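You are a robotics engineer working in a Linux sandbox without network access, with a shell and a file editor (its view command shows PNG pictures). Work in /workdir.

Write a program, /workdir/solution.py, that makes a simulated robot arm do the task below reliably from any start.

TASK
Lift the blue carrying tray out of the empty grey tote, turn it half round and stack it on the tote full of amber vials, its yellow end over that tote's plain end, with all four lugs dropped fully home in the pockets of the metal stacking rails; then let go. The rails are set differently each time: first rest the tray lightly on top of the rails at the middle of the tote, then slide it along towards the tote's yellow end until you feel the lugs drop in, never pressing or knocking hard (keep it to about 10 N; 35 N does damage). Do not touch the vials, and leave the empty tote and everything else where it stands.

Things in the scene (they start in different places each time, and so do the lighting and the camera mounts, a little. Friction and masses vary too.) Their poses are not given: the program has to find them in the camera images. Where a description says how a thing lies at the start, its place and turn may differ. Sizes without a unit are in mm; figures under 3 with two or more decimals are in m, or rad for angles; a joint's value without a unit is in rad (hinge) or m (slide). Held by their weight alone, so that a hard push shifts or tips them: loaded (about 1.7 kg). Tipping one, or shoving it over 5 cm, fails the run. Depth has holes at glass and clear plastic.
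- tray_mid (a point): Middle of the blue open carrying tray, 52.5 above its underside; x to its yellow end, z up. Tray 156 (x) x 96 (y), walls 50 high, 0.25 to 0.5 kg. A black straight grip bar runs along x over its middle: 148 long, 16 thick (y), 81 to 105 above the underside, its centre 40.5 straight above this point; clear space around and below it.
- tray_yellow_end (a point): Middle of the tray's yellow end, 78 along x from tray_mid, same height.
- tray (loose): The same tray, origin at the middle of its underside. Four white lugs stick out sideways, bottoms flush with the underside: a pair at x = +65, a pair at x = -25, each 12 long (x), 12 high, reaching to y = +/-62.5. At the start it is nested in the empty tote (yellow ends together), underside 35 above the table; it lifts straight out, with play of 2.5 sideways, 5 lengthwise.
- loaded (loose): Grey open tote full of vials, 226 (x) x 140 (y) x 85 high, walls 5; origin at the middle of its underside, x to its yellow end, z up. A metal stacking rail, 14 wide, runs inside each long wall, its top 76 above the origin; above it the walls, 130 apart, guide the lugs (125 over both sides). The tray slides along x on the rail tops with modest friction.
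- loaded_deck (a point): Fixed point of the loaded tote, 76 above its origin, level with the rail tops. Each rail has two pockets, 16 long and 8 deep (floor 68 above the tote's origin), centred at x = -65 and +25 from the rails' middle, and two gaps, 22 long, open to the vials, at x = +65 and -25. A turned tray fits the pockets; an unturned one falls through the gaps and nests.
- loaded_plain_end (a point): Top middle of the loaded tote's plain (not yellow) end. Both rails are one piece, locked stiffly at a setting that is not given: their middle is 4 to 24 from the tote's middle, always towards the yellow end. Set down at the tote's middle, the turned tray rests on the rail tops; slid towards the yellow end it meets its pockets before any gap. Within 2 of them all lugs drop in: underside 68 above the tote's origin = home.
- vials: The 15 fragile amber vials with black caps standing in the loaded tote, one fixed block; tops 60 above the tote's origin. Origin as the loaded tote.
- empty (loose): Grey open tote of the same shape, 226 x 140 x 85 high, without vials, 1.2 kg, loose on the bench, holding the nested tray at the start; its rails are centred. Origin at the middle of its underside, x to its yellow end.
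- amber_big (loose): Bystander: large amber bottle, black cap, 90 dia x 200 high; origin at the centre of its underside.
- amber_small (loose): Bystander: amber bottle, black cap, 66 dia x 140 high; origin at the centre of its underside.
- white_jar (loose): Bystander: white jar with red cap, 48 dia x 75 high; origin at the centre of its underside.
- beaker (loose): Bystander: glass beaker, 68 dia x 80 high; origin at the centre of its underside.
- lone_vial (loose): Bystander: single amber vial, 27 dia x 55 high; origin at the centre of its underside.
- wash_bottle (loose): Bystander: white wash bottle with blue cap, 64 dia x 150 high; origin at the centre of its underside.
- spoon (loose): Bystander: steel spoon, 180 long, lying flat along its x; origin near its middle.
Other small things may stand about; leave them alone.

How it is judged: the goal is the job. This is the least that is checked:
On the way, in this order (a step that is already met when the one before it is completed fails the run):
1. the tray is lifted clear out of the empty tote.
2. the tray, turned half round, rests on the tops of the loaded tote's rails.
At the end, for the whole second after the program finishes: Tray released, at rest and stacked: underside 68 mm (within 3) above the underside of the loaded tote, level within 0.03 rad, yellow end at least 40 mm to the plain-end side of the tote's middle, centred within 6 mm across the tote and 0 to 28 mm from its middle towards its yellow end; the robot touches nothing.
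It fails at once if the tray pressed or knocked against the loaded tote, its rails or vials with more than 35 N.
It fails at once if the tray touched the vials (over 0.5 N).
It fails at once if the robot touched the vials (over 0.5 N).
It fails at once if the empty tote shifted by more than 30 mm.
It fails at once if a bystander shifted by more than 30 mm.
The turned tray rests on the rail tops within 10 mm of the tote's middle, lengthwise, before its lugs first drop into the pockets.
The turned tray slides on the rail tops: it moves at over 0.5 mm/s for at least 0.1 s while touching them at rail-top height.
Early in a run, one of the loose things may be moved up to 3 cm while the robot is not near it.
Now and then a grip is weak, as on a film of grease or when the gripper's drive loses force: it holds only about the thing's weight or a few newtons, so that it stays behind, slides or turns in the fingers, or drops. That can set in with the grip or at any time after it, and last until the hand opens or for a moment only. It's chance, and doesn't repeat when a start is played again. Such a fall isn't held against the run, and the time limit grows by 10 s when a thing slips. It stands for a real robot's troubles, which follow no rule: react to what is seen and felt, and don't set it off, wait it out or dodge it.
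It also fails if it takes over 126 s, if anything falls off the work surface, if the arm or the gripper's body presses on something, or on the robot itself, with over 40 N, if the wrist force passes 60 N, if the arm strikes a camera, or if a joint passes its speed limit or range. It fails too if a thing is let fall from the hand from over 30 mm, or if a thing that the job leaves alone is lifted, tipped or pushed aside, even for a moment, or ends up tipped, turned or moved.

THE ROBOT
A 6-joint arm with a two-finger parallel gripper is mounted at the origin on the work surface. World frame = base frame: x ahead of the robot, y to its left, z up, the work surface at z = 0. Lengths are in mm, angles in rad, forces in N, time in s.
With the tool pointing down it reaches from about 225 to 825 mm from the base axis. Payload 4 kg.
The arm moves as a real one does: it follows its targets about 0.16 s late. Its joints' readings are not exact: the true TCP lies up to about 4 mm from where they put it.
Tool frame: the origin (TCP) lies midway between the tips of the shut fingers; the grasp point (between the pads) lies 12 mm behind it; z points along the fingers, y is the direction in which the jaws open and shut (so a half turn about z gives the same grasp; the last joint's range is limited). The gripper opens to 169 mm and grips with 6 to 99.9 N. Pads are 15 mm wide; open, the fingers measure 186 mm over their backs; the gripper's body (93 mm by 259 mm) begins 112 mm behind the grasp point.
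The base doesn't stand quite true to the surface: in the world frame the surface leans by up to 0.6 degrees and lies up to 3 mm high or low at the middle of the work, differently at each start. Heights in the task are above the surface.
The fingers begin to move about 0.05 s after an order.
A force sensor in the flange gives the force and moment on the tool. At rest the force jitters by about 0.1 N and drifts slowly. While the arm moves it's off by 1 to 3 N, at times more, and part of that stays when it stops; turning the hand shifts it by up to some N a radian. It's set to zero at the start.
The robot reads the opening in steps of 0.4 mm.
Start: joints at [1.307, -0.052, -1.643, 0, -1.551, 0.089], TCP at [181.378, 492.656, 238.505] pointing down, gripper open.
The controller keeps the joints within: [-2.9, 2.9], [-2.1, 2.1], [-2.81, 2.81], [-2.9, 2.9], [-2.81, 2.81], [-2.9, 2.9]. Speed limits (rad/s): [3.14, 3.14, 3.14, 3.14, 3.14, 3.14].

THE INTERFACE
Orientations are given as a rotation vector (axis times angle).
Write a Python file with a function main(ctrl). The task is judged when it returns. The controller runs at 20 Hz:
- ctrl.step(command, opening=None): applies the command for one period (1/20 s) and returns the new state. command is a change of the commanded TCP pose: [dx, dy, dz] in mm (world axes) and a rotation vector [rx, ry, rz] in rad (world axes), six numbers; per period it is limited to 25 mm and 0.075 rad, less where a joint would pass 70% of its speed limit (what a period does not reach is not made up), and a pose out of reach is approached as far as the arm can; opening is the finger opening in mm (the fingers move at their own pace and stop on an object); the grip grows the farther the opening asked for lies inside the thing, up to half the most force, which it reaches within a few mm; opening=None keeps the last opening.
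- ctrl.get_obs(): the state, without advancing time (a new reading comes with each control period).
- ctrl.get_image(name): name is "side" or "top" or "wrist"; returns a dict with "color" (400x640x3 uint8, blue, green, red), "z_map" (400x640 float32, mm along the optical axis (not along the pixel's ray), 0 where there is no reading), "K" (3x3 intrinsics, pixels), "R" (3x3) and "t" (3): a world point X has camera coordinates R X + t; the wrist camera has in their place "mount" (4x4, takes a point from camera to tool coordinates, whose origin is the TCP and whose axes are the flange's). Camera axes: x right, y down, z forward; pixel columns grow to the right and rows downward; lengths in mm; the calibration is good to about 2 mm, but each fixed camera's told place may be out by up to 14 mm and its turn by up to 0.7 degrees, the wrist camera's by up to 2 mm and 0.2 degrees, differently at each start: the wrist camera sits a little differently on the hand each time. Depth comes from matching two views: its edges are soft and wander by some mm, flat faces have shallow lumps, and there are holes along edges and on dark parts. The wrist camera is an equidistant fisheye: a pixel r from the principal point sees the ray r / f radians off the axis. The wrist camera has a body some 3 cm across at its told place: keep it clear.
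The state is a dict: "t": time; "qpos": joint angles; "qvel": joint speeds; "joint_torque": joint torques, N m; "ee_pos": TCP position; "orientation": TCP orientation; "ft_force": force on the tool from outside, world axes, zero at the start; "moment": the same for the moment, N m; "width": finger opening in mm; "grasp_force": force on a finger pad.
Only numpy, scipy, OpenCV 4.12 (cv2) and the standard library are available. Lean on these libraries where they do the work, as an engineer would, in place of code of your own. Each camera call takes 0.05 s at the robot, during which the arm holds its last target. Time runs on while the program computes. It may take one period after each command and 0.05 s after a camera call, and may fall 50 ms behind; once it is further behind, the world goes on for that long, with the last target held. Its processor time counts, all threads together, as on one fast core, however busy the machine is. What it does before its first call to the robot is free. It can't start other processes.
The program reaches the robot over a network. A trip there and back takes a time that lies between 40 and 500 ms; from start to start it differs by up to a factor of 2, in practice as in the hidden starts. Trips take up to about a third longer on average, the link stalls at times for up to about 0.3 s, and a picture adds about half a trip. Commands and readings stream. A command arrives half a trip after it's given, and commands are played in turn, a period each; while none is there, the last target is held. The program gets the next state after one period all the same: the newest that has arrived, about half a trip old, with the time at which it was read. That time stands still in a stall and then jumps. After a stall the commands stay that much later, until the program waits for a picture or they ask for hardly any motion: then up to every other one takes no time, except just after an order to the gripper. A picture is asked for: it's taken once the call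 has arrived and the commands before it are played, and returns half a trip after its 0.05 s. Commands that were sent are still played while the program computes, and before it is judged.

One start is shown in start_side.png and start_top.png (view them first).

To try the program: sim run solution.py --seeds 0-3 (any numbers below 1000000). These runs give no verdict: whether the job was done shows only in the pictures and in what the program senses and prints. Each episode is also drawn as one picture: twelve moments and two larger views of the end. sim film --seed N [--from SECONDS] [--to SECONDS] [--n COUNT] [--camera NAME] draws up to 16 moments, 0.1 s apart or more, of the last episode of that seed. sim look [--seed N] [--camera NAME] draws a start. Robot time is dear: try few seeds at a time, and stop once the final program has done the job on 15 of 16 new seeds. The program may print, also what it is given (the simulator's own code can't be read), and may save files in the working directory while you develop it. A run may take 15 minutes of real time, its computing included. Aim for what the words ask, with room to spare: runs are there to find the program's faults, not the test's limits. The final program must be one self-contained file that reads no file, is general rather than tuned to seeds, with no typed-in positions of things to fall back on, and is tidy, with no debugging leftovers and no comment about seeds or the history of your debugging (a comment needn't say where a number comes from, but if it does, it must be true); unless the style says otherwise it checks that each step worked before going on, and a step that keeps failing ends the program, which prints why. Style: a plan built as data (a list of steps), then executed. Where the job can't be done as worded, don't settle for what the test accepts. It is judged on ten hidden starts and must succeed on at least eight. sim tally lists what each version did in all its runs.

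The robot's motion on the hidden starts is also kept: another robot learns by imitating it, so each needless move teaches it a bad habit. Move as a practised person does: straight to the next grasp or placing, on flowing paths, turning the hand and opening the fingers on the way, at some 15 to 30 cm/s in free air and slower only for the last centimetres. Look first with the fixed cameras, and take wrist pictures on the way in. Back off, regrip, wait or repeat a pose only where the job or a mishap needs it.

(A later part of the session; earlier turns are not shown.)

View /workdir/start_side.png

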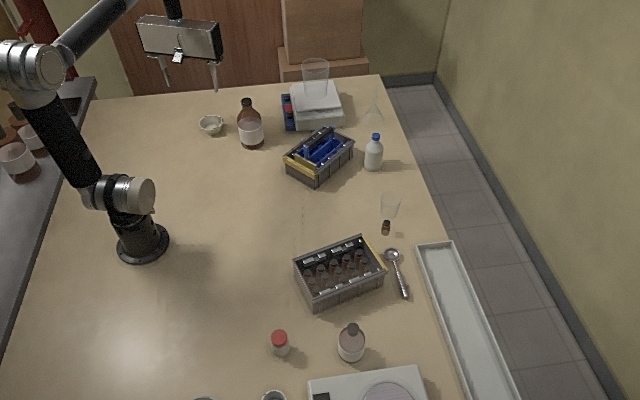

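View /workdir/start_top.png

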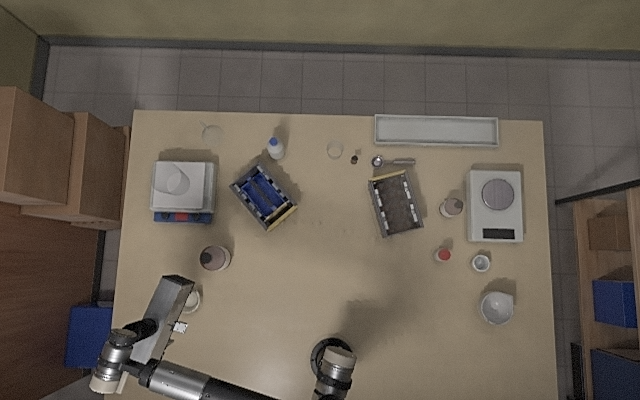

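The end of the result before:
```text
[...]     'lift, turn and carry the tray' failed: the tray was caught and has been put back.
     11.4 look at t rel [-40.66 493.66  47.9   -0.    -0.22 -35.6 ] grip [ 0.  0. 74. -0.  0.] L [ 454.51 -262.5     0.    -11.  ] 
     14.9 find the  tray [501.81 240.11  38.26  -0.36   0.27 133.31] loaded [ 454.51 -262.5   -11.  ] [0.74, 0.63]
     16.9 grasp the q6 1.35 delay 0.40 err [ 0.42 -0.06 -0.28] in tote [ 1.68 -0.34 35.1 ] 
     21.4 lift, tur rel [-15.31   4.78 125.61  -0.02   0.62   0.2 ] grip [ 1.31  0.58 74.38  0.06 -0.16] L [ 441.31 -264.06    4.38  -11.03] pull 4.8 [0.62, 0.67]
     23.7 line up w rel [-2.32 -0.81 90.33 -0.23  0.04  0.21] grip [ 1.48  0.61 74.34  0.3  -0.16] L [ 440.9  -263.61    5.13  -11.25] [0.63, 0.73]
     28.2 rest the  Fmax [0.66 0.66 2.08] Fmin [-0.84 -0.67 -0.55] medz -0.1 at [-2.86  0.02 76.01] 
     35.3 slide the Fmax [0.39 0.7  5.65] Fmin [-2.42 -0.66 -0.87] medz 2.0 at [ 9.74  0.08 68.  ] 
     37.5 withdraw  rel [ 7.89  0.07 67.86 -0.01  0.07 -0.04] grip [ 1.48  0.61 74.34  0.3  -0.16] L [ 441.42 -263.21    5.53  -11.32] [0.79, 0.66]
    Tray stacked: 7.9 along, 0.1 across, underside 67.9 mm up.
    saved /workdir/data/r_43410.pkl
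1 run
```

```bash
cd /workdir; awk 'length>100{print FILENAME": "FNR}' solution.py; cat solution.py | sed -n '1,330p'
```

```bash
cd /workdir; cat solution.py | sed -n '331,$p'
```

```text
solution.py: 425
"""Lift the blue tray out of the empty tote and stack it, turned, on the loaded tote.

The top camera finds the totes. The wrist camera then measures the tray and the loaded
tote in one picture, so that errors of the arm and of the camera mount cancel. Setting
down and sliding are guided by the force sensor. Lengths are in mm, poses are 4x4.
"""
from collections import Counter, namedtuple
from functools import cache

import cv2
import numpy as np
from scipy.spatial.transform import Rotation

# Geometry of the things, each in its own frame.
RIM_Z, RAIL_Z, HOME_Z = 85.0, 76.0, 68.0
POCKET_PLAY = 2.0                           # either way, of a lug in its pocket
TRAY_HALF = np.array([78.0, 62.5])          # outline over the lugs
TRAY_FLOOR_Z, TRAY_RIM_Z, BAR_TOP_Z, BAR_WIDTH = 4.0, 50.0, 105.0, 16.0


class StepFailed(Exception):
    """A step did not work; the plan says where to pick up again."""


# ---------------------------------------------------------------- poses

def pose(xyz=(0, 0, 0), rotvec=(0, 0, 0)):
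    T = np.eye(4)
    T[:3, :3], T[:3, 3] = Rotation.from_rotvec(np.array(rotvec, float)).as_matrix(), xyz
    return T


def apply(T, points):
    return points @ T[:3, :3].T + T[:3, 3]


def yaw_of(T):
    return np.arctan2(T[1, 0], T[0, 0])


def tilt_of(T):
    return np.arccos(min(1.0, abs(T[2, 2])))


def rotvec_of(T):
    return Rotation.from_matrix(T[:3, :3]).as_rotvec()


def wrap(angle):
    return (angle + np.pi) % (2 * np.pi) - np.pi


inv = np.linalg.inv
HALF_TURN = pose(rotvec=(0, 0, np.pi))
DOWN = pose(rotvec=(np.pi, 0, 0))           # between a thing's axes and the tool's


# ---------------------------------------------------------------- vision

ALL_YAWS = range(0, 180, 6)                 # degrees
CELL = 3.5                                  # grid for matching outlines


def patch(xs, ys, z):
    """Sample points on a level face."""
    return np.array([(x, y, z) for x in xs for y in ys], float)


def edge(start, end, outward, wall):
    """Sample points on an outline, with its outward direction and the wall height below."""
    points = np.linspace(start, end, int(np.linalg.norm(np.subtract(end, start)) / 3))
    return np.hstack([points, np.tile([*outward, 0.0, wall], (len(points), 1))])


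Band = namedtuple("Band", "z half_x half_y width")   # an outline at some height
Model = namedtuple("Model", "bands faces edges upright")
TOTE = Model(   # a flange runs round the rim, except at the plain end
    bands=[Band(83, 116, 77, 12)], upright=True,
    faces=np.vstack([patch(range(-105, 106, 3), (-67, 67), RIM_Z - 0.3),
                     patch(range(-105, 106, 3), (-73, 73), 82.0)]),
    edges=np.vstack([edge((-105, 77, 82), (105, 77, 82), (0, 1), 4),
                     edge((-105, -77, 82), (105, -77, 82), (0, -1), 4),
                     edge((119, -62, 84), (119, 62, 84), (1, 0), 4),
                     edge((-113, -62, 85), (-113, 62, 85), (-1, 0), 85)]))
TRAY = Model(
    bands=[Band(49, 79, 49, 5), Band(105, 75, 9, 9)], upright=False,
    faces=np.vstack([patch(range(-64, 65, 8), (-34, -27, -20, 20, 27, 34), TRAY_FLOOR_Z),
                     patch(range(-70, 71, 3), (-3, 3), BAR_TOP_Z)]),
    edges=np.vstack([edge((-72, 48, 50), (72, 48, 50), (0, 1), 50),
                     edge((-72, -48, 50), (72, -48, 50), (0, -1), 50),
                     edge((78, -44, 50), (78, 44, 50), (1, 0), 50),
                     edge((-78, -44, 50), (-78, 44, 50), (-1, 0), 50),
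                     edge((-70, 8, 105), (70, 8, 105), (0, 1), 24),
                     edge((-70, -8, 105), (70, -8, 105), (0, -1), 24)]))


class View:
    """One picture with its camera pose; the wrist camera is a fisheye."""

    def __init__(self, image, tcp=None):
        self.fisheye = "mount" in image
        if self.fisheye:
            self.camera = tcp @ image["mount"]
        else:
            self.camera = np.eye(4)
            self.camera[:3, :3] = image["R"].T
            self.camera[:3, 3] = -image["R"].T @ image["t"]
        self.focal, self.centre = image["K"][0, 0], image["K"][:2, 2]
        self.depth = np.where(image["z_map"] > 0, image["z_map"], np.nan).astype(np.float32)
        self.color = image["color"]
        stride = 2 if self.fisheye else 1
        rows, cols = np.nonzero(image["z_map"][::stride, ::stride] > 0)
        rows, cols = rows * stride, cols * stride
        ray = (np.column_stack([cols, rows]) - self.centre) / self.focal
        if self.fisheye:
            angle = np.hypot(*ray.T)[:, None] + 1e-9
            ray *= np.tan(angle) / angle
        z = self.depth[rows, cols, None]
        self.points = apply(self.camera, np.hstack([ray * z, z]))
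        blue, green, red = self.color[rows, cols].astype(np.float32).T
        self.is_blue = (blue > 1.35 * red + 6) & (blue > 1.15 * green)

    def sample(self, picture, points):
        """Values of `picture` where world points appear, and the points' depths."""
        c = apply(inv(self.camera), points)
        off_axis = np.hypot(c[..., 0], c[..., 1]) + 1e-9
        scale = np.arctan2(off_axis, c[..., 2]) / off_axis if self.fisheye else 1 / c[..., 2]
        pixels = (c[..., :2] * scale[..., None] * self.focal + self.centre).astype(np.float32)
        values = cv2.remap(picture, pixels.reshape(len(pixels), -1, 2), None, cv2.INTER_LINEAR)
        return values.reshape(c.shape[:-1] + picture.shape[2:]), c[..., 2]

    def yellowness(self, points):
        blue, green, red = self.sample(self.color, points)[0].astype(float).T
        return np.mean(((green + red) / 2 - blue) / ((blue + green + red) / 3 + 10))


def fit_plane(points, tolerances, start=None):
    """Coefficients of z = a x + b y + c, trimming outliers in rounds."""
    A = np.column_stack([points[:, :2], np.ones(len(points))])
    plane = np.array([0, 0, np.median(points[:, 2])]) if start is None else start
    for tolerance in tolerances:
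        near = abs(A @ plane - points[:, 2]) < tolerance
        plane = np.linalg.lstsq(A[near], points[near, 2], rcond=None)[0]
    return plane


def bench_under(view, T):
    """The pose on the bench's surface that lies straight under `T`, with the same yaw."""
    x, y, z = view.points.T
    bench = view.points[(x > 100) & (x < 780) & (abs(y) < 520) & (abs(z) < 35)]
    if len(bench) < 500:
        raise StepFailed("the bench is not in view")
    a, b, c = fit_plane(bench[::5], (15, 8, 4, 3))
    x, y = T[:2, 3]
    return pose((x, y, a * x + b * y + c), (b, -a, 0)) @ pose(rotvec=(0, 0, yaw_of(T)))


@cache
def template(band, degrees):
    """Filter that answers to the band's outline with empty space round it."""
    n = int(np.hypot(band.half_x + 14, band.half_y + 14) / CELL)
    gx, gy = np.mgrid[-n:n + 1, -n:n + 1] * CELL
    cos, sin = np.cos(np.radians(degrees)), np.sin(np.radians(degrees))
    outside = np.maximum(abs(gx * cos + gy * sin) - band.half_x,
                         abs(gy * cos - gx * sin) - band.half_y)
    on, ring = (outside < 0) & (outside > -band.width), (outside > 2) & (outside < 14)
    return (on / on.sum() - 0.6 * ring / ring.sum()).astype(np.float32)


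def match(view, model, ground, half_size, yaws, count=1):
    """Best matches of the model standing on the xy plane of `ground`, as (score, pose).

    Each band's level is mapped as filled (+1), seen through (-1) or hidden (0).
    """
    nx, ny = (np.array(half_size) / CELL).astype(int)
    gx, gy = np.mgrid[-nx:nx + 1, -ny:ny + 1] * CELL
    tolerance = 5.0 if view.fisheye else 18.0
    scores = np.zeros((len(yaws), *gx.shape), np.float32)
    for band in model.bands:
        above = face_offsets(view, ground, np.dstack([gx, gy, np.full_like(gx, band.z)]))
        level = (abs(above) < tolerance).astype(np.float32) - (above < -2 * tolerance)
        for score, degrees in zip(scores, yaws):
            score += cv2.filter2D(level, -1, template(band, degrees % 180),
                                  borderType=cv2.BORDER_CONSTANT)
    found = []
    for _ in range(count):
        k, i, j = np.unravel_index(scores.argmax(), scores.shape)
        place = pose((gx[i, j], gy[i, j], 0), (0, 0, np.radians(yaws[k])))
        found.append((scores[k, i, j], ground @ place))
        scores[:, np.hypot(gx - gx[i, j], gy - gy[i, j]) < 140] = -np.inf
    return found


def edge_offsets(view, T, edges, reach):
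    """How far outward of each model edge point the depth steps down (nan: not seen)."""
    points, outward, wall = edges[:, :3], edges[:, 3:6], edges[:, 6]
    offsets = np.linspace(-reach, reach, 33)
    line = points[:, None] + offsets[:, None] * outward[:, None]
    seen, expected = view.sample(view.depth, apply(T, line))
    gap = seen - expected
    on_top = abs(gap) < 4
    last_on = len(offsets) - 1 - on_top[:, ::-1].argmax(axis=1)
    beyond = np.arange(len(offsets)) >= last_on[:, None]
    drop = np.where(beyond & np.isfinite(gap), gap, 0).max(axis=1, keepdims=True)
    high, low = beyond & (gap < 0.3 * drop), beyond & (gap > 0.7 * drop)
    inner, outer = offsets[::-1][high[:, ::-1].argmax(axis=1)], offsets[low.argmax(axis=1)]
    sight = points - apply(inv(T), view.camera[:3, 3])
    slant = np.sum(sight * outward, axis=1) / -sight[:, 2]   # negative: the wall's face shows
    clean = on_top.any(axis=1) & (drop[:, 0] > 12) & (outer > inner) & (outer - inner < 6)
    clean &= ~(beyond & (gap < -6)).any(axis=1) & (slant < 0.5)
    on_wall = np.minimum(slant, 0) * np.minimum(drop[:, 0] / 2, wall)
    return np.where(clean, (inner + outer) / 2 + on_wall, np.nan)


def face_offsets(view, T, faces):
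    """How far above each model face point the seen surface lies."""
    seen, expected = view.sample(view.depth, apply(T, faces))
    eye = apply(inv(T), view.camera[:3, 3])
    return (seen / expected - 1) * (faces[..., 2] - eye[2])


def fit_model(view, model, T):
    """Refine a pose on the depth picture; also returns the share of the model that fits."""
    points = np.vstack([model.faces, model.edges[:, :3]])
    normals = np.vstack([np.tile([0, 0, 1.0], (len(model.faces), 1)), model.edges[:, 3:6]])
    jacobian = np.hstack([normals, np.cross(points, normals)])
    noise = np.r_[np.full(len(model.faces), 0.7), np.ones(len(model.edges))]
    leaning = 1e9 if model.upright else 200.0
    damping = np.diag([0.05, 0.05, 0.05, leaning, leaning, 200.0])
    for reach in (12, 12, 9, 7, 6, 5, 5, 5):
        error = np.r_[face_offsets(view, T, model.faces),
                      edge_offsets(view, T, model.edges, reach)]
        error = np.nan_to_num(error, nan=1e3)
        weight = np.maximum(0, 1 - (error / (noise * (1.5 * reach - 4))) ** 2) ** 2 / noise ** 2
        change = np.linalg.solve(jacobian.T * weight @ jacobian + damping,
                                 jacobian.T @ (weight * error))
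        T = T @ pose(change[:3], change[3:])
    fits = abs(error) < 2.5 * noise
    ends = len(model.faces) + np.flatnonzero(model.edges[:, 3])
    share = min(fits[:len(model.faces)].mean(), fits[len(model.faces):].mean())
    return T, share if fits[ends].sum() >= 10 else 0.0


def yellow_end_first(view, T, x, ys, z):
    """Turn a pose, if need be, so that its x axis points to the yellower end."""
    return max((T, T @ HALF_TURN), key=lambda U: view.yellowness(apply(U, patch([x], ys, z))))


def survey_totes(view):
    """Rough poses of both totes, the one with the tray first, and the points of the scene.

    Heights count from the bench, which takes out the fixed camera's error in height.
    """
    bench, totes = bench_under(view, pose((500, 0, 0))), []
    for score, T in match(view, TOTE, bench, (400, 600), ALL_YAWS, count=2):
        if score < 0.75:
            raise StepFailed("two totes are not to be seen")
        _, T = match(view, TOTE, T, (170, 170), range(-4, 5))[0]
        T = yellow_end_first(view, T, 112, range(-55, 56, 5), RIM_Z)
        inside = np.all(abs(apply(inv(T), view.points[view.is_blue])[:, :2]) < TRAY_HALF, axis=1)
        totes.append((inside.sum(), pose((*T[:2, 3], 0), (0, 0, yaw_of(T)))))
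    totes.sort(key=lambda tote: -tote[0])
    if totes[0][0] < 100:
        raise StepFailed("neither tote holds the blue tray")
    heights = apply(inv(bench), view.points)[:, 2]
    return totes[0][1], totes[1][1], np.column_stack([view.points[:, :2], heights])


def measure_tote(view, guess, least_share):
    """Exact pose of the tote near `guess` from a wrist picture."""
    _, T = match(view, TOTE, bench_under(view, guess), (200, 160), range(-18, 19, 3))[0]
    T, share = fit_model(view, TOTE, T)
    if share < least_share:
        raise StepFailed("the tote is not seen clearly")
    return T


def blue_blob(view):
    """Points of the largest tray-sized blue thing on the bench."""
    blue = view.points[view.is_blue]
    cells = np.rint((blue[:, :2] + (0, 700)) / 8).astype(int)
    keep = np.all((cells >= 0) & (cells < (115, 175)), axis=1) & (blue[:, 2] > -25)
    blue, cells = blue[keep], cells[keep]
    grid = np.zeros((115, 175), np.uint8)
    grid[tuple(cells.T)] = 1
    _, labels, stats, _ = cv2.connectedComponentsWithStats(
        cv2.morphologyEx(grid, cv2.MORPH_CLOSE, np.ones((5, 5), np.uint8)))
    areas = stats[1:, cv2.CC_STAT_AREA]
    if not np.any(areas > 100):
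        raise StepFailed("the tray is not to be seen")
    return blue[labels[tuple(cells.T)] == 1 + areas.argmax()]


def outline_pose(points):
    """Level pose at the middle of the points' outline, x along its longer side."""
    (x, y), (a, b), degrees = cv2.minAreaRect(points[:, :2].astype(np.float32))
    return pose((x, y, 0), (0, 0, np.radians(degrees + (0 if a > b else 90))))


def measure_tray(view):
    """Exact pose of the tray from a wrist picture, wherever it lies or hangs.

    Its floor, the largest blue plane, gives height and lean; rim and bar give the rest.
    """
    blue = blue_blob(view)
    triples = blue[np.random.default_rng(0).integers(len(blue), size=(200, 3))]
    normals = np.cross(triples[:, 1] - triples[:, 0], triples[:, 2] - triples[:, 0])
    normals /= np.linalg.norm(normals, axis=1, keepdims=True) + 1e-9
    levels = np.sum(normals * triples[:, 0], axis=1)
    support = np.sum(abs(blue[::3] @ normals.T - levels) < 1.5, axis=0)
    support *= abs(normals[:, 2]) > 0.7
    best = support.argmax()
    if support[best] < 20:
        raise StepFailed("the tray's floor is not seen; it may have fallen over")
    floor = fit_plane(blue, (2, 1.5), np.r_[-normals[best, :2], levels[best]] / normals[best, 2])
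    lean = Rotation.align_vectors([[-floor[0], -floor[1], 1]], [[0, 0, 1]])[0]
    base = pose((0, 0, floor[2]), lean.as_rotvec()) @ pose((0, 0, -TRAY_FLOOR_Z))
    middle = outline_pose(apply(inv(base), blue))[:3, 3]
    _, T = match(view, TRAY, base @ pose(middle), (140, 140), ALL_YAWS)[0]
    T, share = fit_model(view, TRAY, T)
    if share < 0.35:
        raise StepFailed("no upright tray is seen; it may have fallen over")
    return yellow_end_first(view, T, 76.5, (-40, -34, -28, -22, 22, 28, 34, 40), TRAY_RIM_Z)


# ---------------------------------------------------------------- motion

PERIOD, ARM_LAG = 0.05, 0.16
MAX_SHIFT, MAX_TURN = 24.9, 0.0749          # a period; the controller drops any excess
FREE_SPEED, NEAR_SPEED, LIFT_SPEED, TURN_SPEED = 270.0, 150.0, 170.0, 1.25
```

```text
# The controller's first target, from the robot's data; the readings lie a little off it.
START = pose((181.378, 492.656, 238.505), (0, 0, 1.307 - 0.089)) @ DOWN


def ease(duration, ramp):
    """Progress from 0 to 1, one value a period, with smooth speed ramps at both ends."""
    t = (np.arange(int(np.ceil(duration / PERIOD))) + 0.5) * PERIOD
    speed = np.sin(np.pi / 2 * np.minimum(1, np.minimum(t, t[::-1]) / ramp)) ** 2
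    return np.cumsum(speed) / speed.sum()


def stroke(cruise_time, ramp=0.4):
    """`ease` for a move that would take `cruise_time` at full speed."""
    ramp = min(ramp, max(0.2, np.sqrt(ramp * cruise_time)))
    return ease(max(cruise_time + ramp, 2 * ramp), ramp)


class Arm:
    """Streams absolute TCP targets to the controller and takes pictures."""

    def __init__(self, ctrl):
        self.ctrl = ctrl
        self.obs = ctrl.get_obs()
        self.target = START if np.allclose(START, self.tcp, atol=4) else self.tcp
        self.change = np.zeros(6)
        self.trips = []
        x, y, _ = self.obs["ee_pos"]
        self.wrist_offset = np.hypot(x, y) * np.sin(self.obs["qpos"][0] - np.arctan2(y, x))

    @property
    def tcp(self):
        return pose(self.obs["ee_pos"], self.obs["orientation"])

    @property
    def delay(self):
        """Time from giving a command to reading its effect."""
        return ARM_LAG + max(0.1, np.median(self.trips))

    @property
    def holds_bar(self):
        return abs(self.obs["width"] - BAR_WIDTH) < 4

    def base_angle(self, xy):
        """First joint's angle with the tool pointing down over `xy`."""
        x, y = xy[0], xy[1]
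        return np.arctan2(y, x) + np.arcsin(self.wrist_offset / np.hypot(x, y))

    def last_joint(self, T):
        return wrap(self.base_angle(T[:2, 3]) - yaw_of(T))

    def step(self, target, opening=None):
        self.change = np.r_[target[:3, 3] - self.target[:3, 3],
                            rotvec_of(target @ inv(self.target))]
        self.target = target
        parts = 1 + int(max(np.linalg.norm(self.change[:3]) / MAX_SHIFT,
                            np.linalg.norm(self.change[3:]) / MAX_TURN))
        for _ in range(parts):
            self.obs = self.ctrl.step(self.change / parts, opening)

    def shift(self, xyz, rotvec=(0, 0, 0)):
        """One period's move in world axes, turning about the TCP."""
        target = pose(rotvec=rotvec) @ self.target
        target[:3, 3] = self.target[:3, 3] + xyz
        self.step(target)

    def brake(self):
        change = self.change
        for share in (0.85, 0.65, 0.45, 0.25, 0.1):
            self.shift(share * change[:3], share * change[3:])

    def wait_for(self, done, timeout, opening):
        """Work the fingers, standing still, until `done()`; False on time-out."""
        for _ in range(int((timeout + self.delay) / PERIOD)):
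            self.hold(1, opening)
            if done():
                return True
        return False

    def hold(self, periods, opening=None):
        for _ in range(periods):
            self.step(self.target, opening)

    def path(self, goal, height=None, clear_at=None, speed=FREE_SPEED, start=None, calm=False):
        """A flowing path to `goal`: up to `height`, across while turning, and down.

        The strokes overlap. Going across starts once the TCP has risen to `clear_at`.
        A `calm` path ends with a long descent, in which the arm stops swaying for a picture.
        """
        start = self.target if start is None else start
        z0, z1 = start[2, 3], goal[2, 3]
        height = max(z0, z1) if height is None else max(z0, z1, height)
        turn = self.last_joint(goal) - self.last_joint(start)
        swing = self.base_angle(goal[:2, 3]) - self.base_angle(start[:2, 3])
        distance = np.linalg.norm(goal[:2, 3] - start[:2, 3])
        lean0, lean1 = (rotvec_of(T @ DOWN @ pose(rotvec=(0, 0, -yaw_of(T)))) for T in (start, goal))
        rise = stroke((height - z0) / min(speed, LIFT_SPEED), ramp=0.6)
        fall = stroke((height - z1) / speed)
        if calm:
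            fall = ease(max(1.5, len(fall) * PERIOD), 0.75)
        across = stroke(max(distance / speed, abs(swing - turn) / TURN_SPEED, abs(turn) / 1.7,
                            np.linalg.norm(lean1 - lean0) / 0.5), ramp=0.5)
        go = 0 if clear_at is None else int(np.sum(z0 + (height - z0) * rise[:-1] < clear_at))
        arrived = go + int(np.sum((1 - across) * (distance + 100 * abs(turn)) > 40))
        sink = max(arrived, go + len(across) - len(fall), len(rise) if height > z0 + 1 else 0)
        count = max(go + len(across), len(rise) * (height > z0),
                    (sink + len(fall)) * (height > z1 or calm))

        def timed(progress, begin):
            return np.r_[np.zeros(begin), progress, np.ones(count)][:count]

        poses = []
        for up, over, down in zip(timed(rise, 0), timed(across, go), timed(fall, sink)):
            xy = start[:2, 3] + over * (goal[:2, 3] - start[:2, 3])
            z = z0 + up * (height - z0) - down * (height - z1)
            yaw = self.base_angle(xy) - self.last_joint(start) - over * turn
            poses.append(pose((*xy, z), lean0 + over * (lean1 - lean0))
                         @ pose(rotvec=(0, 0, yaw)) @ DOWN)
        return poses

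    def follow(self, poses, opening=None):
        for T in poses:
            self.step(T, opening)

    def picture(self, camera):
        asked = self.obs["t"]
        image = self.ctrl.get_image(camera)
        self.obs = self.ctrl.get_obs()
        self.trips.append((self.obs["t"] - asked - PERIOD) / 1.5)
        return View(image, self.tcp)

    def look(self):
        """Wrist picture, once the arm has caught up with its target."""
        self.hold(4)
        return self.picture("wrist")


class Touch:
    """Force-guided moves in the axes of a surface. Create it with the tray hanging free.

    The arm presses with some 10 N per mm that its target lies inside a thing, so the force
    is bounded, whatever the link's delay, by how far the target may lead the last reading.
    """
    CONTACT, PRESS, JAM = 2.0, 7.0, 7.5     # N

    def __init__(self, arm, surface):
        self.arm, self.axes = arm, surface[:3, :3]
        self.zero = arm.obs["ft_force"]

    @property
    def force(self):
        return (self.arm.obs["ft_force"] - self.zero) @ self.axes

    @property
    def place(self):
        return self.arm.obs["ee_pos"] @ self.axes

    @property
    def aim(self):
        return self.arm.target[:3, 3] @ self.axes

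    def move(self, dx=0.0, dy=0.0, dz=0.0):
        self.arm.shift(self.axes @ (dx, dy, dz))
        if not self.arm.holds_bar:
            raise StepFailed("the tray slipped out of the fingers")

    def sidestep(self):
        """Step along and across that gives way to a wall, ignoring sensor noise."""
        side = self.force[:2]
        return np.clip((side - np.clip(side, -1.5, 1.5)) * 0.003 / self.arm.delay, -0.08, 0.08)

    def press_down(self, expected, doubt):
        """Lower until something bears the tray; False if nothing does near `expected`.

        The touch is lightest from `doubt` above the expected level on.
        """
        speed = 0.0
        for _ in range(int(20 / PERIOD)):
            z = self.place[2]
            if self.force[2] > self.CONTACT:
                return True
            if z < expected - doubt - 2:
                break
            if self.force[2] < 1.2 and z > expected + doubt + 1:
                self.zero = 0.85 * self.zero + 0.15 * self.arm.obs["ft_force"]
            lead = np.clip(z - expected - doubt, 0.7, 2.8)
            speed = min(speed + 2.0, lead / self.arm.delay)
            room = self.aim[2] - z + lead
            self.move(*self.sidestep(), dz=-max(0.005, min(room, speed * PERIOD)))
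        return False

    def slide(self, limit):
        """Slide along x, pressing lightly, until the support goes or something is in the way.

        Returns the x at which the lugs should be amid their pockets, None if `limit` comes
        first. The hand eases off at the start, as its joints' friction then presses it down.
        """
        pace = min(6.0, 2.0 / self.arm.delay) * PERIOD
        borne_at, _, level = self.place
        for count in range(int(30 / PERIOD)):
            x, _, z = self.place
            along, _, support = self.force
            if support > self.CONTACT:
                borne_at, level = x, z
            elif z < level - 0.6 or count * PERIOD > 1.3 + self.arm.delay:
                return borne_at + POCKET_PLAY
            if along < -self.JAM:
                return x - POCKET_PLAY
            if x > limit:
                break
            ease_off = 0.015 * (support - self.PRESS) + (1.2 if count < 12 else 0)
            step = pace * np.clip((count - 4) / 8, 0, 1)
            self.move(min(step, max(x + 5 - self.aim[0], 0.03)), self.sidestep()[1],
                      level + ease_off - self.aim[2])
        return None


# ---------------------------------------------------------------- the job

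OPEN, SHUT = 56.0, 6.0          # finger openings
GRIP_Z = 74.0                   # fingertips above the tray's underside: pads cover the whole bar
LOOK_Z = 147.0                  # fingertips above the tray's underside for a picture of it
NESTED_Z = 35.0
CARRY_Z = 130.0                 # lowest height of the tray's underside on the way
HOVER_Z = RIM_Z + 6             # its height for the last picture before setting down
START_X = -3.0                  # a little short of the middle: pockets may begin at +2
LAST_POCKET_X = 26.0
WRIST_PLAN, WRIST_LIMIT = 2.80, 2.88    # rad, of the last joint: to plan for, and never to pass


class Job:
    """What is known about the scene, and the actions that the plan is made of."""

    def __init__(self, ctrl):
        self.arm = Arm(ctrl)
        self.tray = self.empty = self.loaded = self.scene = self.touch = self.spot = None
        self.seen_closely = False   # whether self.tray is exact enough to grasp by
        self.grip = None            # TCP in the tray's frame
        self.unloaded = None        # vertical force reading without the tray
        self.rail_level = self.slide_end = None

    # -- planning

    def stacked(self, x, z):
        """TCP pose that holds the turned tray at (x, 0, z) of the loaded tote."""
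        return self.loaded @ pose((x, 0, z)) @ HALF_TURN @ self.grip

    def in_tote(self):
        """The tray's pose in the loaded tote's frame, unturned if it is the right way round."""
        return inv(self.loaded) @ self.tray @ HALF_TURN

    def is_over_rails(self):
        T = self.in_tote()
        return np.hypot(*T[:2, 3]) < 40 and abs(yaw_of(T)) < 0.1

    def is_home(self):
        T = self.in_tote()
        x, y, z = T[:3, 3]
        return (abs(z - HOME_Z) < 2.5 and tilt_of(T) < 0.03 and abs(yaw_of(T)) < 0.1
                and abs(y) < 5 and 0 < x < 28)

    def choose_grip(self):
        """Take the way round that turns the wrist least; False if none reaches the stack."""
        options = []
        for side in (np.eye(4), HALF_TURN):
            self.grip = pose((0, 0, GRIP_Z)) @ side @ DOWN
            now, pick, place = map(self.arm.last_joint, (
                self.arm.target, self.tray @ self.grip, self.stacked(0, 0)))
            options.append((abs(pick) > WRIST_PLAN, abs(place) > WRIST_PLAN,
                            0.6 * abs(pick - now) + abs(place - pick), self.grip))
        _, out_of_range, _, self.grip = min(options, key=lambda option: option[:3])
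        return not out_of_range

    def clear_height(self, poses):
        """Height at which the tray passes over all that stands near these TCP poses."""
        tall = self.scene[self.scene[:, 2] > RIM_Z + 15]
        height = CARRY_Z
        for T in poses:
            beside = abs(apply(self.grip @ inv(T), tall)[:, :2]) - TRAY_HALF
            near = np.linalg.norm(np.maximum(beside, 0), axis=1) < 70
            height = max(height, tall[near, 2].max(initial=0) + 20)
        return height

    def free_spot(self):
        """Bare bench near the hand, as a tray pose that brings the wrist a quarter turn round."""
        cell = 10.0
        xs, ys = np.arange(100, 901, cell), np.arange(-600, 601, cell)
        x, y, z = self.scene.T
        seen, heights = (np.histogram2d(x, y, (xs, ys), weights=w)[0] for w in (None, z))
        bare = cv2.medianBlur((abs(heights) < 7 * seen).astype(np.uint8), 3)
        room = cell * cv2.distanceTransform(np.pad(bare, 1), cv2.DIST_L2, 5)[1:-1, 1:-1]
        spots = (xs[0], ys[0]) + cell * (np.argwhere(room > 150) + 0.5)
        spots = spots[np.linalg.norm(spots, axis=1) < 600]
        if not len(spots):
            raise StepFailed("there is no free place to change the grip")
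        xy = spots[np.linalg.norm(spots - self.arm.target[:2, 3], axis=1).argmin()]
        turn = np.copysign(np.pi / 2, self.arm.last_joint(self.arm.target))
        hand = pose(rotvec=(0, 0, self.arm.base_angle(xy) - turn)) @ DOWN
        return pose((*xy, 0), (0, 0, yaw_of(hand @ inv(self.grip))))

    # -- looking

    def survey(self):
        self.empty, self.loaded, points = survey_totes(self.arm.picture("top"))
        self.tray = self.empty @ pose((0, 0, NESTED_Z))
        on_tray = np.all(abs(apply(inv(self.empty), points)[:, :2]) < (100, 60), axis=1)
        on_robot = points[:, 2] > 220
        self.scene = points[~on_robot & (np.hypot(*points[:, :2].T) > 170)
                            & ~(on_tray & (points[:, 2] > RIM_Z))]

    def is_nested(self, slack):
        x, y, z = (inv(self.empty) @ self.tray)[:3, 3]
        return np.hypot(x, y) < slack and abs(z - NESTED_Z) < 12

    def look_at_lying_tray(self):
        view, self.seen_closely = self.arm.look(), False
        self.tray, self.seen_closely = measure_tray(view), True
        if self.is_nested(slack=70):
            self.empty = measure_tote(view, self.empty, 0.25)
        elif np.hypot(*self.in_tote()[:2, 3]) < 70:
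            self.loaded = measure_tote(view, self.loaded, 0.15)

    def look_at_held_tray(self):
        view = self.arm.look()
        if not self.arm.holds_bar:
            raise StepFailed("the tray slipped out of the fingers")
        self.tray = measure_tray(view)
        self.grip = inv(self.tray) @ self.arm.tcp
        return view

    def find_tray(self):
        """Open the empty hand and look for the tray where it was last held."""
        arm = self.arm
        z = max(self.tray[2, 3] + GRIP_Z, RIM_Z + LOOK_Z, arm.target[2, 3])
        if arm.holds_bar:
            self.let_go()
        goal = pose((*self.tray[:2, 3], z), (0, 0, yaw_of(self.tray @ self.grip))) @ DOWN
        arm.follow(arm.path(goal, clear_at=z - 20, calm=True), OPEN)
        try:
            self.look_at_lying_tray()
        except StepFailed:
            blobs = []
            for camera in ("side", "top"):
                try:
                    blobs.append(blue_blob(arm.picture(camera)))
                except StepFailed:
                    continue
            if not blobs:
                raise
            blue = max(blobs, key=len)
            underside = max(0, np.percentile(blue[:, 2], 95) - TRAY_RIM_Z)
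            self.tray = pose((0, 0, underside)) @ outline_pose(blue)

    # -- picking

    def look_pose(self):
        hand = self.tray @ self.grip
        return pose(apply(self.tray, np.array([0, 0, LOOK_Z])), (0, 0, yaw_of(hand))) @ DOWN

    def reach(self):
        arm, goal = self.arm, self.look_pose()
        if not 260 < np.hypot(*goal[:2, 3]) < 790:
            raise StepFailed("the tray is out of reach")
        height = max(arm.target[2, 3], goal[2, 3])
        arm.follow(arm.path(goal, clear_at=height - 20, calm=True), OPEN)
        expected = self.tray
        self.look_at_lying_tray()
        if abs(wrap(yaw_of(self.tray) - yaw_of(expected))) > 0.6:
            raise StepFailed("the tray lies differently from what was planned for")

    def grasp(self):
        arm, goal = self.arm, self.tray @ self.grip
        if tilt_of(self.tray) > 0.7:
            raise StepFailed("the tray leans too far to be taken by its bar")
        if abs(arm.last_joint(goal)) > WRIST_LIMIT:
            raise StepFailed("the wrist cannot turn far enough to take the bar")
        if tilt_of(self.tray) > 0.1:
            above = self.tray @ pose((0, 0, LOOK_Z - GRIP_Z - 15)) @ self.grip
            arm.follow(arm.path(above, speed=NEAR_SPEED))
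            start = arm.target
            arm.follow(pose(share * (goal - start)[:3, 3]) @ start
                       for share in stroke(60 / NEAR_SPEED))
        else:
            arm.follow(arm.path(goal, speed=NEAR_SPEED))
        arm.hold(2)
        self.unloaded = arm.obs["ft_force"][2]
        if not arm.wait_for(lambda: arm.holds_bar and arm.obs["grasp_force"] > 35, 1.2, SHUT):
            raise StepFailed("the fingers did not get a firm hold of the bar")

    def carry(self, place):
        """Lift the tray clear and take it, turning on the way, to above `place`.

        The hand swerves by some mm as its joints reverse, and a lug that is 5 mm off its gap
        hooks under the rail. So the first centimetre is slow, and centres a nested tray.
        """
        arm, start = self.arm, self.arm.target
        centring = (self.empty - self.tray)[:3, 3] * (1, 1, 0) * self.is_nested(slack=10)
        creep = pose(centring + (0, 0, 12)) @ start
        route = arm.path(place @ self.grip)
        goal = place @ pose((0, 0, self.clear_height(route[-1:]))) @ self.grip
        height = max(self.clear_height(route[::3]), self.tray[2, 3] + 45) + self.grip[2, 3]
        poses = [creep] * 16 + arm.path(goal, height, clear_at=height - 22, start=creep)
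        for i, (up, over) in enumerate(zip(ease(1.2, 0.2), np.r_[ease(0.6, 0.2), np.ones(15)])):
            poses[i] = pose((over - 1) * centring + (0, 0, 12 * (up - 1))) @ poses[i]
        usual = arm.obs["ft_force"][:2]
        for T in poses:
            arm.step(T)
            force = arm.obs["ft_force"]
            usual = 0.9 * usual + 0.1 * force[:2]
            if not arm.holds_bar:
                arm.brake()
                raise StepFailed("the tray slipped out of the fingers")
            if np.linalg.norm(force[:2] - usual) > 12:
                arm.brake()
                raise StepFailed("the tray knocked against something")
            if self.unloaded - force[2] > 11 and arm.tcp[2, 3] < start[2, 3] + 45:
                arm.brake()
                arm.follow(arm.path(creep, speed=40))
                arm.follow(arm.path(start, speed=20))
                self.let_go()
                raise StepFailed("the tray was caught and has been put back")
            self.tray = arm.tcp @ inv(self.grip)

    def let_go(self):
        if not self.arm.wait_for(lambda: self.arm.obs["width"] > 25, 1.0, OPEN):
            raise StepFailed("the fingers do not open")

    # -- stacking

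    def carry_to_tote(self):
        """Stop a little off the middle, so that the camera sees the tote's end past the tray."""
        camera_side = np.sign(self.grip[0, 0])
        self.carry(self.loaded @ HALF_TURN @ pose((-30 * camera_side, 0, 0)))
        self.loaded = measure_tote(self.look_at_held_tray(), self.loaded, 0.15)

    def line_up(self):
        """Bring the tray to just above the rim, true to the walls that guide its lugs."""
        arm = self.arm
        for _ in range(3):
            goal = self.stacked(START_X, HOVER_Z)
            if abs(arm.last_joint(goal)) > WRIST_LIMIT:
                raise StepFailed("the wrist cannot turn far enough to stack the tray")
            arm.follow(arm.path(goal, clear_at=goal[2, 3] - 2, speed=NEAR_SPEED, calm=True))
            self.loaded = measure_tote(self.look_at_held_tray(), self.loaded, 0.35)
            T = self.in_tote()
            if (np.all(abs(T[:3, 3] - (START_X, 0, HOVER_Z)) < (4, 3, 4))
                    and np.linalg.norm(rotvec_of(T)) < 0.03):
                return
        raise StepFailed("the tray does not stay lined up with the tote")

    def set_on_rails(self):
        arm = self.arm
        self.touch = touch = Touch(arm, self.loaded)
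        here, goal = arm.target, self.stacked(START_X, RIM_Z + 1.5)
        move, turn = (goal - here)[:3, 3], rotvec_of(goal @ inv(here))
        downs = np.diff(ease(0.6 + 0.3 * abs(self.in_tote()[1, 3]), 0.2), prepend=0)
        overs = np.r_[np.diff(ease(0.3, 0.15), prepend=0), np.zeros(len(downs))]
        for down, over in zip(downs, overs):     # true it up before the lugs reach the rim
            arm.shift(move * (over, over, down), over * turn)
        x, _, z = self.stacked(START_X, RAIL_Z)[:3, 3] @ touch.axes
        if not touch.press_down(z, doubt=1.1):
            raise StepFailed("the rails were not felt")
        if touch.place[2] - z > 4:
            raise StepFailed("the tray came to rest above the rails")
        self.rail_level, self.slide_end = touch.place[2], x - START_X + LAST_POCKET_X + 1

    def slide_home(self):
        """Slide until the lugs drop, then follow them down to the pockets' floor."""
        touch, depth = self.touch, RAIL_Z - HOME_Z
        for _ in range(6):
            pocket = touch.slide(self.slide_end)
            if pocket is None:
                break
            touch.move(dx=pocket - touch.aim[0], dz=min(self.rail_level, touch.place[2] + 1)
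                       - touch.aim[2])
            self.arm.hold(int(self.arm.delay / PERIOD))
            if not touch.press_down(self.rail_level - depth, doubt=0.6):
                raise StepFailed("the pockets' floor was not felt")
            if self.rail_level - touch.place[2] > depth - 2.5:
                return
        raise StepFailed("the lugs were not felt to drop in")

    def withdraw(self):
        """Rise off the bar and measure how the tray was left."""
        arm = self.arm
        arm.follow(arm.path(pose((0, 0, LOOK_Z - GRIP_Z)) @ arm.target))
        self.look_at_lying_tray()

    def check_stack(self):
        self.withdraw()
        if not self.is_home():
            raise StepFailed("the tray is not home in the pockets")

    # -- changing the grip, when the wrist cannot make the whole turn

    def carry_to_bench(self):
        self.spot = self.free_spot()
        self.carry(self.spot)

    def set_on_bench(self):
        arm = self.arm
        spot = bench_under(self.look_at_held_tray(), self.spot)
        arm.follow(arm.path(spot @ pose((0, 0, 7)) @ self.grip, speed=NEAR_SPEED))
        arm.hold(int(arm.delay / PERIOD))
        touch = Touch(arm, spot)
        if not touch.press_down(((spot @ self.grip)[:3, 3] @ touch.axes)[2], doubt=2.0):
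            raise StepFailed("the bench was not felt")

    def reassess(self):
        """After a fault with the tray in hand: see how it is held and where it is."""
        if self.arm.holds_bar:
            view = self.look_at_held_tray()
            if np.hypot(*self.in_tote()[:2, 3]) < 60:
                self.loaded = measure_tote(view, self.loaded, 0.15)


# ---------------------------------------------------------------- the plan

# `then` makes the rest of the plan from what the step found out; `mend` is what to do
# instead of the rest if the step fails.
Step = namedtuple("Step", "name action mend then", defaults=[None])
MAX_FAILURES = 4                # of any one step


def plan_from_lying_tray(job):
    if job.choose_grip():
        ending = STACK[1:] if job.is_over_rails() else STACK
    else:
        ending = CHANGE_GRIP
    move = inv(job.arm.target) @ job.look_pose()
    in_place = np.linalg.norm(move[:2, 3]) < 50 and abs(yaw_of(move)) < 0.5
    return ([] if in_place and job.seen_closely else [REACH]) + [GRASP] + ending


def plan_from_held_tray(job):
    if not job.arm.holds_bar:
        return [FIND]
    if job.is_home():
        return RELEASE
    if abs(job.arm.last_joint(job.stacked(0, 0))) > WRIST_LIMIT:
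        return CHANGE_GRIP
    return STACK[1:] if job.is_over_rails() else STACK


def plan_from_found_tray(job):
    return [] if job.seen_closely and job.is_home() else plan_from_lying_tray(job)


SURVEY = Step("survey the bench", Job.survey, "SURVEY", plan_from_lying_tray)
FIND = Step("find the tray", Job.find_tray, "FIND", plan_from_found_tray)
REASSESS = Step("look at the held tray", Job.reassess, "REASSESS", plan_from_held_tray)
REACH = Step("reach over the tray", Job.reach, "FIND")
GRASP = Step("grasp the bar", Job.grasp, "FIND")
RELEASE = [Step("let go", Job.let_go, "REASSESS"),
           Step("withdraw and check the stack", Job.check_stack, "FIND")]
STACK = [Step("lift, turn and carry the tray", Job.carry_to_tote, "REASSESS"),
         Step("line up with the tote", Job.line_up, "REASSESS"),
         Step("rest the tray on the rails", Job.set_on_rails, "REASSESS"),
         Step("slide the lugs into the pockets", Job.slide_home, "REASSESS")] + RELEASE
CHANGE_GRIP = [Step("carry the tray to a free place", Job.carry_to_bench, "REASSESS"),
               Step("set the tray on the bench", Job.set_on_bench, "REASSESS"),
               Step("let go", Job.let_go, "REASSESS"),
               Step("withdraw", Job.withdraw, "FIND", plan_from_lying_tray)]
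MENDS = {"SURVEY": SURVEY, "FIND": FIND, "REASSESS": REASSESS}


def main(ctrl):
    cv2.setNumThreads(1)
    for model in (TOTE, TRAY):      # made now, while computing costs no robot time
        for band in model.bands:
            for degrees in range(180):
                template(band, degrees)
    job, plan, failures = Job(ctrl), [SURVEY], Counter()
    while plan:
        step, *plan = plan
        try:
            step.action(job)
            if step.then:
                plan = step.then(job)
        except StepFailed as reason:
            failures[step.name] += 1
            if failures[step.name] >= MAX_FAILURES:
                print(f"Stopped: '{step.name}' keeps failing: {reason}.")
                return
            print(f"'{step.name}' failed: {reason}.")
            plan = [MENDS[step.mend]]
    x, y, z = job.in_tote()[:3, 3]
    print(f"Tray stacked: {x:.1f} along, {y:.1f} across, underside {z:.1f} mm up.")
```

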